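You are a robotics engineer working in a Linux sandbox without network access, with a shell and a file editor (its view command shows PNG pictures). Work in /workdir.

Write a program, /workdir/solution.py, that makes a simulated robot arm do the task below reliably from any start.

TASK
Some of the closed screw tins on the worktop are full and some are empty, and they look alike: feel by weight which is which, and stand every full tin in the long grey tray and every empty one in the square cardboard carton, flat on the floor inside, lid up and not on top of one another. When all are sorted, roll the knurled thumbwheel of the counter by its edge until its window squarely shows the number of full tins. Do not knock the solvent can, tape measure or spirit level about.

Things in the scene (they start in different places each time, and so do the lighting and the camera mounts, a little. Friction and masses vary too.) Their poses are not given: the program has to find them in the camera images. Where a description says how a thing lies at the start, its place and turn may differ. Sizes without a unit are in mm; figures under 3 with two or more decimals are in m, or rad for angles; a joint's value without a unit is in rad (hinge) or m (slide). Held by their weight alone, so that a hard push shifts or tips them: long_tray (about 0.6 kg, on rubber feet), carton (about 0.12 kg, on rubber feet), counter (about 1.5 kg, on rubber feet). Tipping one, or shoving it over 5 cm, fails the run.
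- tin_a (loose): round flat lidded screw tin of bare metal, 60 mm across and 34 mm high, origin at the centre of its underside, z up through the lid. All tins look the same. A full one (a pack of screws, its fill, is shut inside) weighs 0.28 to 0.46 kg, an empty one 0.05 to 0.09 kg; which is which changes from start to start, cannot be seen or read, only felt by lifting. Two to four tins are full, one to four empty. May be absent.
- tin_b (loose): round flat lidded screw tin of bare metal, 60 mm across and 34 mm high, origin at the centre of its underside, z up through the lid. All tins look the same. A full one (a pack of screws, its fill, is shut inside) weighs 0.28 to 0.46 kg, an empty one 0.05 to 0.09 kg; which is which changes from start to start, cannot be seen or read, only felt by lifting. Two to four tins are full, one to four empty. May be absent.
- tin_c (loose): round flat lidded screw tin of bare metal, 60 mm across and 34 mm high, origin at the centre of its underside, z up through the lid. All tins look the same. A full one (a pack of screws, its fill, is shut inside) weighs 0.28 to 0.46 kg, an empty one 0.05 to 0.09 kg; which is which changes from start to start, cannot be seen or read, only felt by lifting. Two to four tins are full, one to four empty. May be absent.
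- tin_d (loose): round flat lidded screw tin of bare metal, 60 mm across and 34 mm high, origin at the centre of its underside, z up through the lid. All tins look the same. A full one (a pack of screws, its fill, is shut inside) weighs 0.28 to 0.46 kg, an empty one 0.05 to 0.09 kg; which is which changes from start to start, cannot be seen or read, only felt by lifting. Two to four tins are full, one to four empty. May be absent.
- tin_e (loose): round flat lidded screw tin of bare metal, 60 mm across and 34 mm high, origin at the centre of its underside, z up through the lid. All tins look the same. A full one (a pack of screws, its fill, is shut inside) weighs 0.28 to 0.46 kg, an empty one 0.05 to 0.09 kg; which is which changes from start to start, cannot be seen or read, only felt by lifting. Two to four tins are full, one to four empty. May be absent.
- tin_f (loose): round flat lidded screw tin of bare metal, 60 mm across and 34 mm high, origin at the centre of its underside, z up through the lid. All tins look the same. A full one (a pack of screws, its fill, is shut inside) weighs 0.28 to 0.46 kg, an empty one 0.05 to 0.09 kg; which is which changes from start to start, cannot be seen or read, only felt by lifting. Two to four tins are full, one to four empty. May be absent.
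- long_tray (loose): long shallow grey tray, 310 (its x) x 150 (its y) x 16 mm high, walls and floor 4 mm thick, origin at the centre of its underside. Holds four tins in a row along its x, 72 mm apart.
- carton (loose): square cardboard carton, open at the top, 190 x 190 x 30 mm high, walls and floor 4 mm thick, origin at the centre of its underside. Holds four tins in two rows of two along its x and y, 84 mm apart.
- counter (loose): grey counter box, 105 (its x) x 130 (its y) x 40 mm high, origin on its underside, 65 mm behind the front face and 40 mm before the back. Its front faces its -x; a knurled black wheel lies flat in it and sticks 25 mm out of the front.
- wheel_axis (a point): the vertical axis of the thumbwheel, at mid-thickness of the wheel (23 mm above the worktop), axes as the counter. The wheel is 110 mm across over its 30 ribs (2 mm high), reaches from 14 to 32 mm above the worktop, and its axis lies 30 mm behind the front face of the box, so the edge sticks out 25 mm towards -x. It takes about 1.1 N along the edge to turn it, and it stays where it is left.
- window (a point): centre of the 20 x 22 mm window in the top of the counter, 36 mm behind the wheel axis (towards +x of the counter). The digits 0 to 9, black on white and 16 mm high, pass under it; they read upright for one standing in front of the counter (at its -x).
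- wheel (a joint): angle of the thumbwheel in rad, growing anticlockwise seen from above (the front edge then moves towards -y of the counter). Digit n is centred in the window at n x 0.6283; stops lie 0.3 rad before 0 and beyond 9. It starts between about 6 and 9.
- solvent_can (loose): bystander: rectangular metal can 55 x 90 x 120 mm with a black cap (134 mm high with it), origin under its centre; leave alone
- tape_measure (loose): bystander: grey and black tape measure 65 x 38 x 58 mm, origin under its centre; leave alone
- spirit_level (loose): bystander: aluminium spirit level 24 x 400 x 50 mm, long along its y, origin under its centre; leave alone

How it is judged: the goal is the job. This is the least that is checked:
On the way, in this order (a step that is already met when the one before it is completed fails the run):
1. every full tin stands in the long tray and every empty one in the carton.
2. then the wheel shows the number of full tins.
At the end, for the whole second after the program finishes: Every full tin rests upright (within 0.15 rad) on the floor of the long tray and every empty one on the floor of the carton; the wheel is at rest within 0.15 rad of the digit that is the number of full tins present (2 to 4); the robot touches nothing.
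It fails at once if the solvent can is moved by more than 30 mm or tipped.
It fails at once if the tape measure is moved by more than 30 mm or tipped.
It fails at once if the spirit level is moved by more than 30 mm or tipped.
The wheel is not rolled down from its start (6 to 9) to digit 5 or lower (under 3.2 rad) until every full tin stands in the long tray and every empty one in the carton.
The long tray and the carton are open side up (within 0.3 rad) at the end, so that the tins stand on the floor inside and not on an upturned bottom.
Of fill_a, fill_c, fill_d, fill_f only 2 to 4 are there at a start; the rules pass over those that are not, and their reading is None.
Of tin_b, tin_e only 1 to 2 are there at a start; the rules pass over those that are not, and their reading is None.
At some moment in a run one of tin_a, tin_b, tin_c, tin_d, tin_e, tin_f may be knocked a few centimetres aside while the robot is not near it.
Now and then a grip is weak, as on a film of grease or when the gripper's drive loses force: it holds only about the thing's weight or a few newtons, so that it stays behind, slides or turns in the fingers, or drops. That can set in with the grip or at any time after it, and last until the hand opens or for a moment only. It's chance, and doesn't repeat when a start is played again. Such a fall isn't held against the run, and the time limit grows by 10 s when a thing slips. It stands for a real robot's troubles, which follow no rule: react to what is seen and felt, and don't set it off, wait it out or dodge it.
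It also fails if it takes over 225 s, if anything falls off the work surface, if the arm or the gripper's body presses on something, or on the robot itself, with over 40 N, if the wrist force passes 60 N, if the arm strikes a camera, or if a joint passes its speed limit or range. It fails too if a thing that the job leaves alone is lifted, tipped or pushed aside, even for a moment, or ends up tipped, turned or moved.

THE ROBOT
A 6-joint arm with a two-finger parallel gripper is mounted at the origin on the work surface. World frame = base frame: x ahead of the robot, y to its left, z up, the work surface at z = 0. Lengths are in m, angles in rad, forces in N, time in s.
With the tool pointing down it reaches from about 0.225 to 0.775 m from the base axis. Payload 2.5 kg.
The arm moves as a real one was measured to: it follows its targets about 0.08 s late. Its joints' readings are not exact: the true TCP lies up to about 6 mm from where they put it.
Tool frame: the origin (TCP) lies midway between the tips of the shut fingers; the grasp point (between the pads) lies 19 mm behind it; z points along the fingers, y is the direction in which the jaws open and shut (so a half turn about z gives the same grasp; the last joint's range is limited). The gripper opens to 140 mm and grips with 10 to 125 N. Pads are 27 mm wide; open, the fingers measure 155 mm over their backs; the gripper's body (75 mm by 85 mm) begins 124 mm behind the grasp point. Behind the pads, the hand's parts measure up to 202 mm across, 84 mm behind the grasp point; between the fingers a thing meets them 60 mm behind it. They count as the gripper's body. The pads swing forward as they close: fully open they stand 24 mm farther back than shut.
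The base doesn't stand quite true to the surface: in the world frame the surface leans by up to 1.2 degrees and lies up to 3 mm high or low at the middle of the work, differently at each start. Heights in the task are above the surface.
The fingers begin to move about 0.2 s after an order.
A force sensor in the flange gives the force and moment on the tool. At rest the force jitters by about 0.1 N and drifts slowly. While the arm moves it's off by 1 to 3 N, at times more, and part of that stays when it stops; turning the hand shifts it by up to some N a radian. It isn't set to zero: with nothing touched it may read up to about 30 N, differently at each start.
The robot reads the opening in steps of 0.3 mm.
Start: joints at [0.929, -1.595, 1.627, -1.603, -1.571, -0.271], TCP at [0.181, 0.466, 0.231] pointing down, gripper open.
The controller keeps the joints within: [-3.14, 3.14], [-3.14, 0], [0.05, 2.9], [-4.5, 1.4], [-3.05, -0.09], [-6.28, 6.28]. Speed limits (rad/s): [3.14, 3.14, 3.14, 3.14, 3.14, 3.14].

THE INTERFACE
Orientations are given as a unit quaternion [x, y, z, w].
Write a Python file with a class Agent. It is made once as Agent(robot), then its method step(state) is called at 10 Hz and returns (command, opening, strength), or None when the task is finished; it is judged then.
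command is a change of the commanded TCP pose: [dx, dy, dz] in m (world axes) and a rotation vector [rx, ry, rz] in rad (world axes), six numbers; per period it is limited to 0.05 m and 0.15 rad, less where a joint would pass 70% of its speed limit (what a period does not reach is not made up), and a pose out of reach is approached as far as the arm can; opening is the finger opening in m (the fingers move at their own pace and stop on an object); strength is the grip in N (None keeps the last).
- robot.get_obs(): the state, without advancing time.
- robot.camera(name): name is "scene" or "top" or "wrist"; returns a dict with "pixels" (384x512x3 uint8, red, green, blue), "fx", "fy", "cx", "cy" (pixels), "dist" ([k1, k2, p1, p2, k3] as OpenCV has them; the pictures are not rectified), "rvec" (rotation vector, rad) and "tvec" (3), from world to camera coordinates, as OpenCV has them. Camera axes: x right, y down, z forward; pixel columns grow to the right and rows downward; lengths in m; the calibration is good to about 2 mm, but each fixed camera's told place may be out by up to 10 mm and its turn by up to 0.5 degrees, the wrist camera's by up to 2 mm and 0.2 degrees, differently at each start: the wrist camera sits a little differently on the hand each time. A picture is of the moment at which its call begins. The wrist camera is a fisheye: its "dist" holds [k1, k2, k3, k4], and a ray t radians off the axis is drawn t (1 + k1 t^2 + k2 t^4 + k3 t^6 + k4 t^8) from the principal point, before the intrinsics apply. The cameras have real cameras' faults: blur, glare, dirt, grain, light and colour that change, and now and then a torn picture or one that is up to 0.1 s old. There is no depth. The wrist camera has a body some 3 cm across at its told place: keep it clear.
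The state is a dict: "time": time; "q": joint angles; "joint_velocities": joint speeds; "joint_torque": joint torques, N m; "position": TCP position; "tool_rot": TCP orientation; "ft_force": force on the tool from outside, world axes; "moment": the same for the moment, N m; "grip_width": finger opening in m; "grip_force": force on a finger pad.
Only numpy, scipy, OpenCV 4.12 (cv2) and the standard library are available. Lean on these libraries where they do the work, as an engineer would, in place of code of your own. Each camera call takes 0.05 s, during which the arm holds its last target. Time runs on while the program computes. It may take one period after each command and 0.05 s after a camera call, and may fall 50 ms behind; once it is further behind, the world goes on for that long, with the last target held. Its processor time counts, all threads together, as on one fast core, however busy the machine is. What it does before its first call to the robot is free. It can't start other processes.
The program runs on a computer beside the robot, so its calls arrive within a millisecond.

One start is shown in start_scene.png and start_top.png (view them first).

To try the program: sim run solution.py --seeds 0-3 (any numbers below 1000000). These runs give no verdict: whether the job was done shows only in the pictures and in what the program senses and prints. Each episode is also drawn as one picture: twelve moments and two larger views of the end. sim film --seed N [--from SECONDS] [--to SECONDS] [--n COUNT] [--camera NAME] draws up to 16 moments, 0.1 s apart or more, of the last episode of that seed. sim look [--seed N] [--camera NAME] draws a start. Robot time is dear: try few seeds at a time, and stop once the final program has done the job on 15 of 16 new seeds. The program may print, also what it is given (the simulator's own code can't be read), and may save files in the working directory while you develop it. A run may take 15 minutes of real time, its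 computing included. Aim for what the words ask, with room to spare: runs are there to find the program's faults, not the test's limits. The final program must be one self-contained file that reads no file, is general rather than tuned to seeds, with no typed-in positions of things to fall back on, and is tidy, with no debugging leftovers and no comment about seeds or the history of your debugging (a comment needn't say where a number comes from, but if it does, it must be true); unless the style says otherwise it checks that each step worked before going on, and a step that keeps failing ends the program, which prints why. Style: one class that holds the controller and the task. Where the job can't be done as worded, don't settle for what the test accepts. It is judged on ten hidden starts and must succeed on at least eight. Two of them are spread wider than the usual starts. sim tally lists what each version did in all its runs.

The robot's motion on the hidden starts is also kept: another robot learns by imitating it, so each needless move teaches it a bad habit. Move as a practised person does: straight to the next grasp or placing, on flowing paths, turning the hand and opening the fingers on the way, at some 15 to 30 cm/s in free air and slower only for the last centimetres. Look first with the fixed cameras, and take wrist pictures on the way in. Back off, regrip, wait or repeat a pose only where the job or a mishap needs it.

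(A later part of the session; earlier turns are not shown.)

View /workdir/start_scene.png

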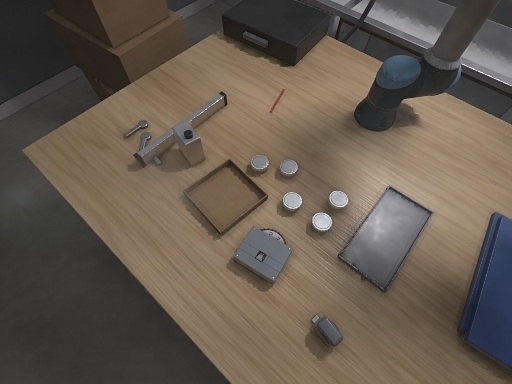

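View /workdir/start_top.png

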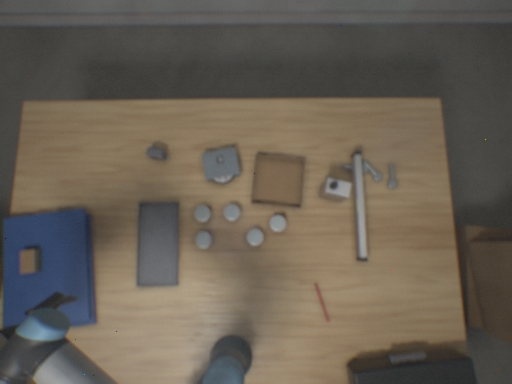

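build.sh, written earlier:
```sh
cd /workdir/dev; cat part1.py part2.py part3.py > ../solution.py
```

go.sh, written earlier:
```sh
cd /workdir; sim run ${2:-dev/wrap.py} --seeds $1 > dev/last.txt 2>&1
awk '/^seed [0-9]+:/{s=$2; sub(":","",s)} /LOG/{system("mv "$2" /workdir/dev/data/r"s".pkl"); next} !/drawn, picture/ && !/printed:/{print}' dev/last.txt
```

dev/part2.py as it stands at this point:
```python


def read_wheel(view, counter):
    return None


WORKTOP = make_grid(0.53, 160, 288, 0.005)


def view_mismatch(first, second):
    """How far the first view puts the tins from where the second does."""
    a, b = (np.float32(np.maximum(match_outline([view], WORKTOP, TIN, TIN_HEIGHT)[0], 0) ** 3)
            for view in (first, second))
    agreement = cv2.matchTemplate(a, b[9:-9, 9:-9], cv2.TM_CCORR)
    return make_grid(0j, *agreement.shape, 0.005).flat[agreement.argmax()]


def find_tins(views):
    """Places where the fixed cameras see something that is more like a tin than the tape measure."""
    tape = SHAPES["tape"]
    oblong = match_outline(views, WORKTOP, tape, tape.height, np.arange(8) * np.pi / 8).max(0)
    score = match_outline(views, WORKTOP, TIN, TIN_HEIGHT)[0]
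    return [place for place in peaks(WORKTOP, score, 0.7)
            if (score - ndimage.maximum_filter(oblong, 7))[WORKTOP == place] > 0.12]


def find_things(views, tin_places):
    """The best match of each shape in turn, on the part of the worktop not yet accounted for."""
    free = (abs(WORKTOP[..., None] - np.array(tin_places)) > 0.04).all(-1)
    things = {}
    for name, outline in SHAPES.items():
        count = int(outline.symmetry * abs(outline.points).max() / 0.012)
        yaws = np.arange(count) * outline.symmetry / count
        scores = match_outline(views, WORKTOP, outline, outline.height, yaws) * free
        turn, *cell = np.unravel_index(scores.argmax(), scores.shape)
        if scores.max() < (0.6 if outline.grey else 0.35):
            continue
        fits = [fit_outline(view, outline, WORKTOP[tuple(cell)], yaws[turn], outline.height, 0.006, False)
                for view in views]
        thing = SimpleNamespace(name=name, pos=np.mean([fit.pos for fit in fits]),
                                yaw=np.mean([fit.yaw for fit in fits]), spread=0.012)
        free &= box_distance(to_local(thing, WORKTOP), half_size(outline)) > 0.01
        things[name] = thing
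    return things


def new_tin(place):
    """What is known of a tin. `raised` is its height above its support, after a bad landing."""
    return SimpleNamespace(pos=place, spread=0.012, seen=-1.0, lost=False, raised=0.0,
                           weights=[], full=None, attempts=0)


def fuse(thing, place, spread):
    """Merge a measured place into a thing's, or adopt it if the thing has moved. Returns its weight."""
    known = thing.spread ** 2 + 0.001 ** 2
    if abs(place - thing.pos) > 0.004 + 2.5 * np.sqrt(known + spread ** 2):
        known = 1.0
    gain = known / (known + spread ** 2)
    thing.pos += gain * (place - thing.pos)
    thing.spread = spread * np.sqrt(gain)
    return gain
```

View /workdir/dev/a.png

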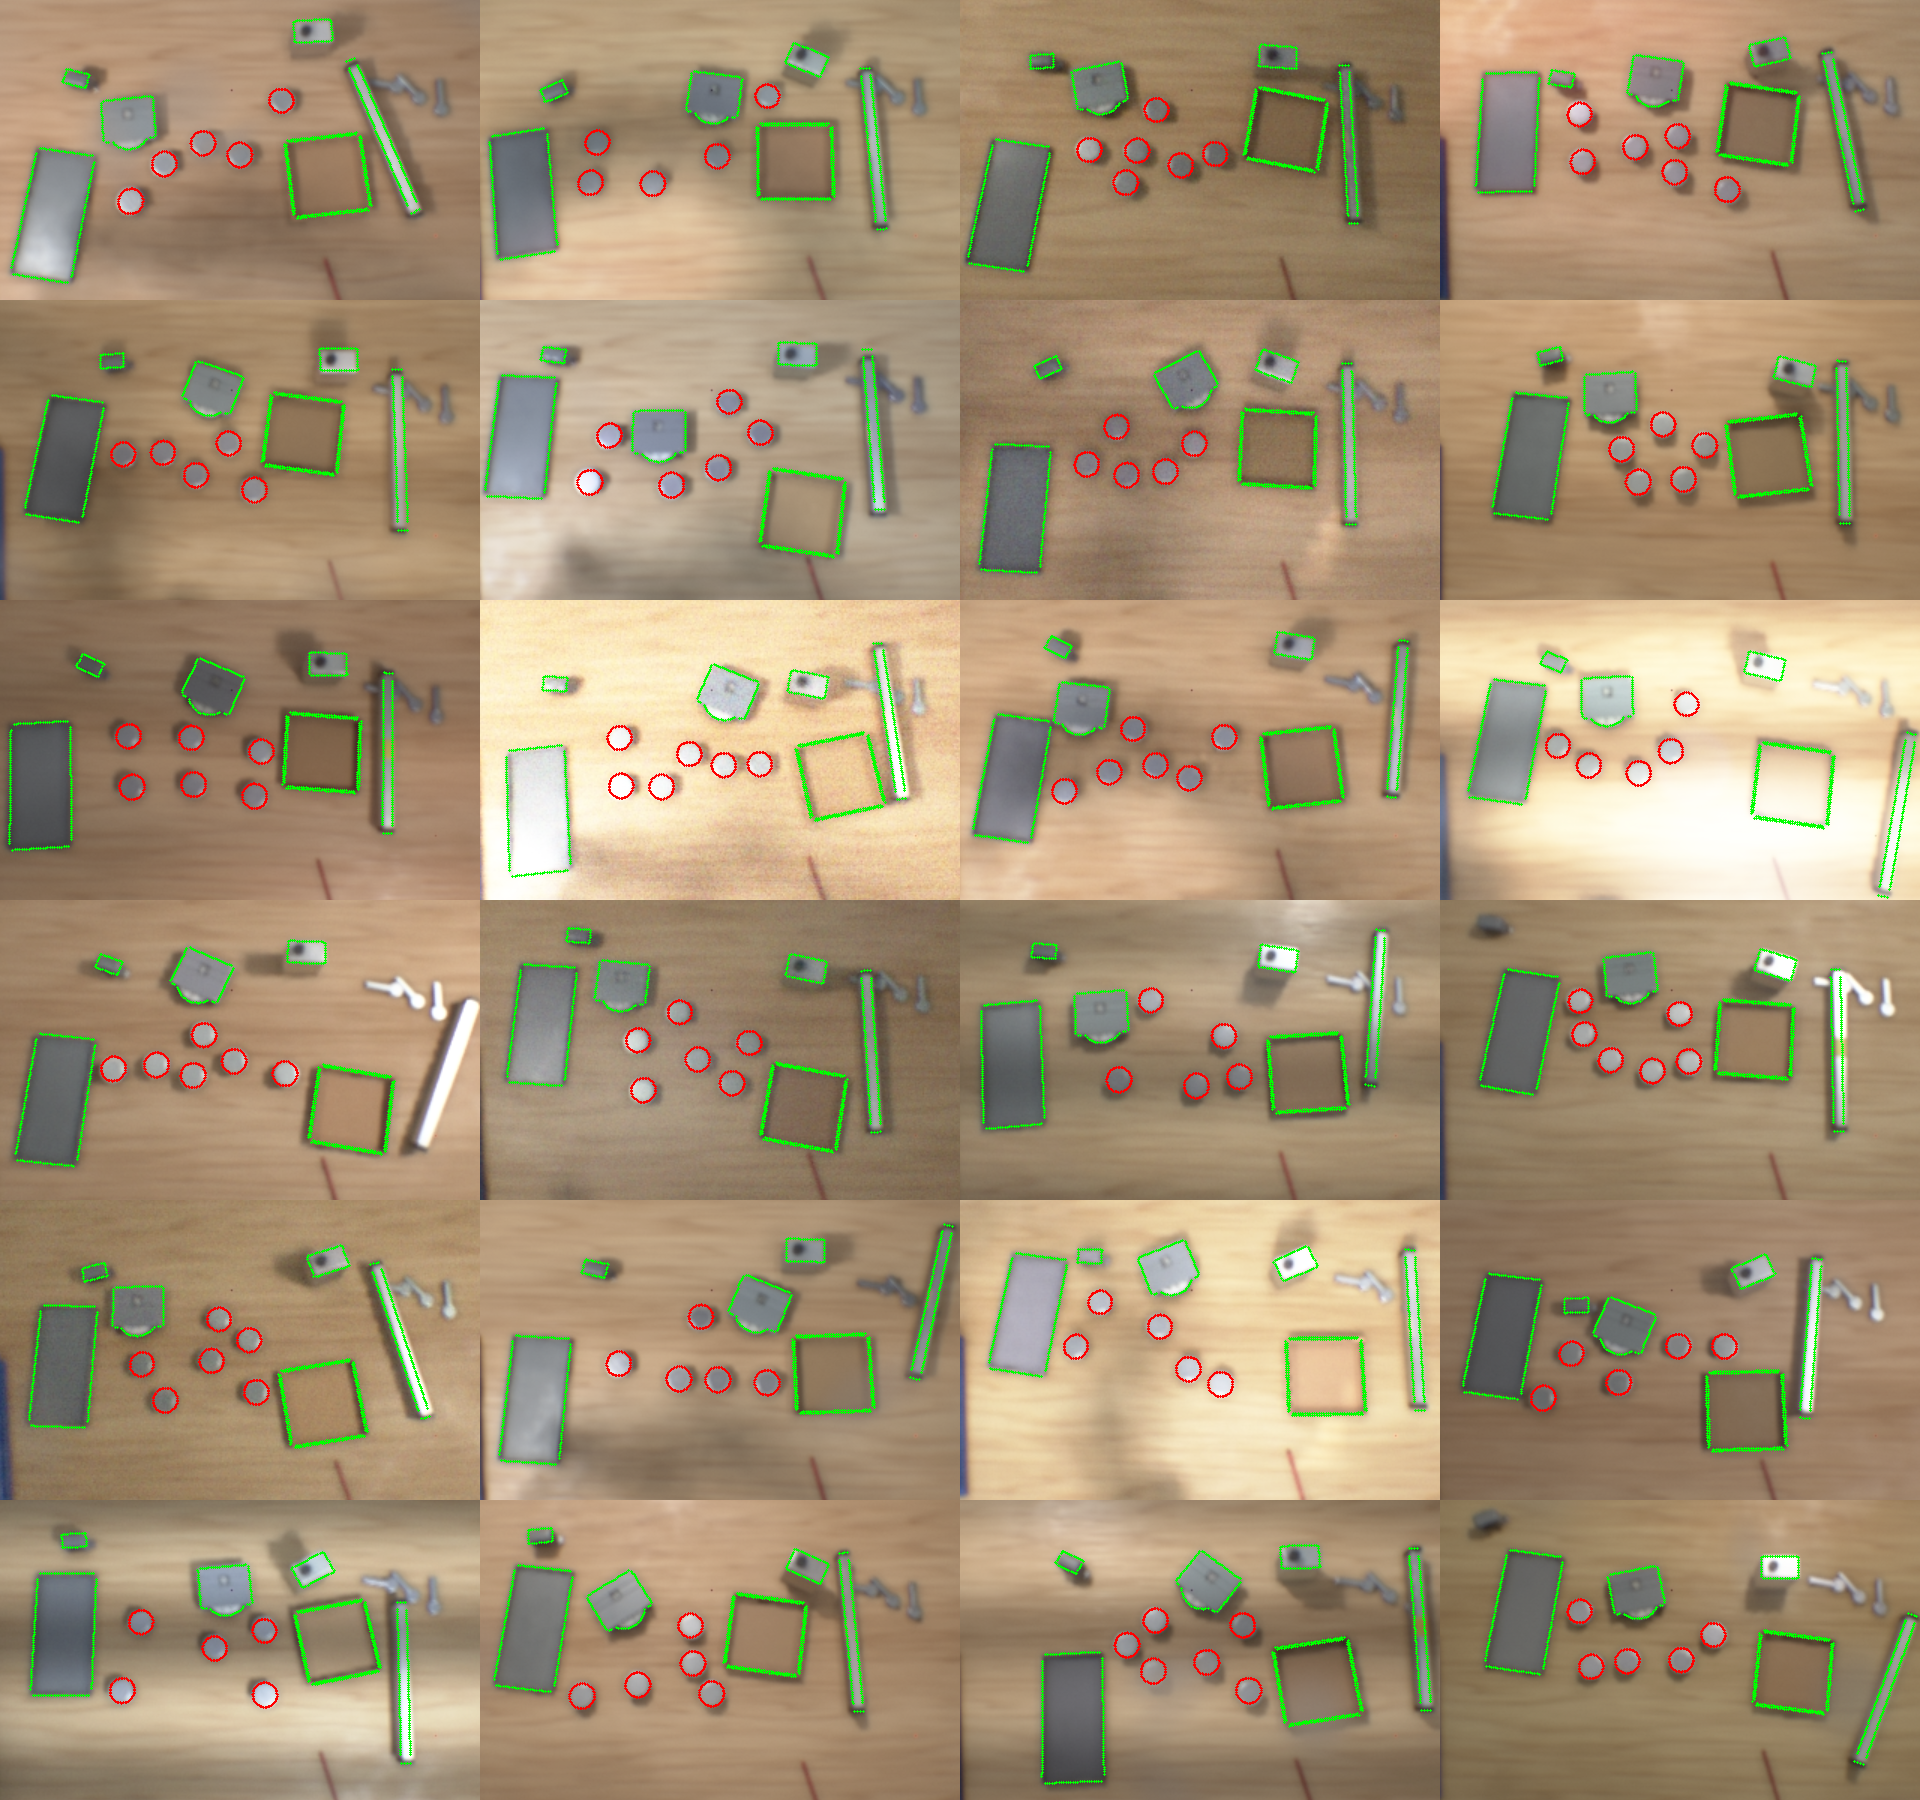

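```bash
cd /workdir/dev; sed -i 's/(0.6 if outline.grey else 0.35)/(0.55 if outline.grey else 0.35)/' part2.py; sh build.sh; sh go.sh 0-1; ls -t ../pics | head -3
```

```text
seed 0: ran (57.13 s, 1.23 s of it while the program computed)
  peaks (forces smoothed over 0.04 s; joint_speed as a share of its limit): {'wrist_N': 31.82, 'joint_speed': 0.45}
    The tin at 0.397+0.161j weighs 4.10 N: full.
    The tin at 0.487+0.081j weighs 1.07 N: empty.
    The tin at 0.641-0.213j weighs 4.13 N: full.
    The tin at 0.533-0.017j weighs 4.49 N: full.
    The tin at 0.504-0.108j weighs 4.85 N: full.
    Sorted 5 tins, 4 of them full; the counter shows 0.00.
seed 1: ran (53.13 s, 1.43 s of it while the program computed)
  peaks (forces smoothed over 0.04 s; joint_speed as a share of its limit): {'wrist_N': 22.33, 'joint_speed': 0.45}
    The tin at 0.445+0.229j weighs 4.57 N: full.
    The tin at 0.547+0.217j weighs 0.99 N: empty.
    The tin at 0.660-0.223j weighs 1.85 N: empty.
    The tin at 0.505-0.088j weighs 3.62 N: full.
    The tin at 0.443+0.073j weighs 4.39 N: full.
    Sorted 5 tins, 3 of them full; the counter shows 0.00.
2 run
film_27_1.png
film_27_0.png
film_25_2.png
```

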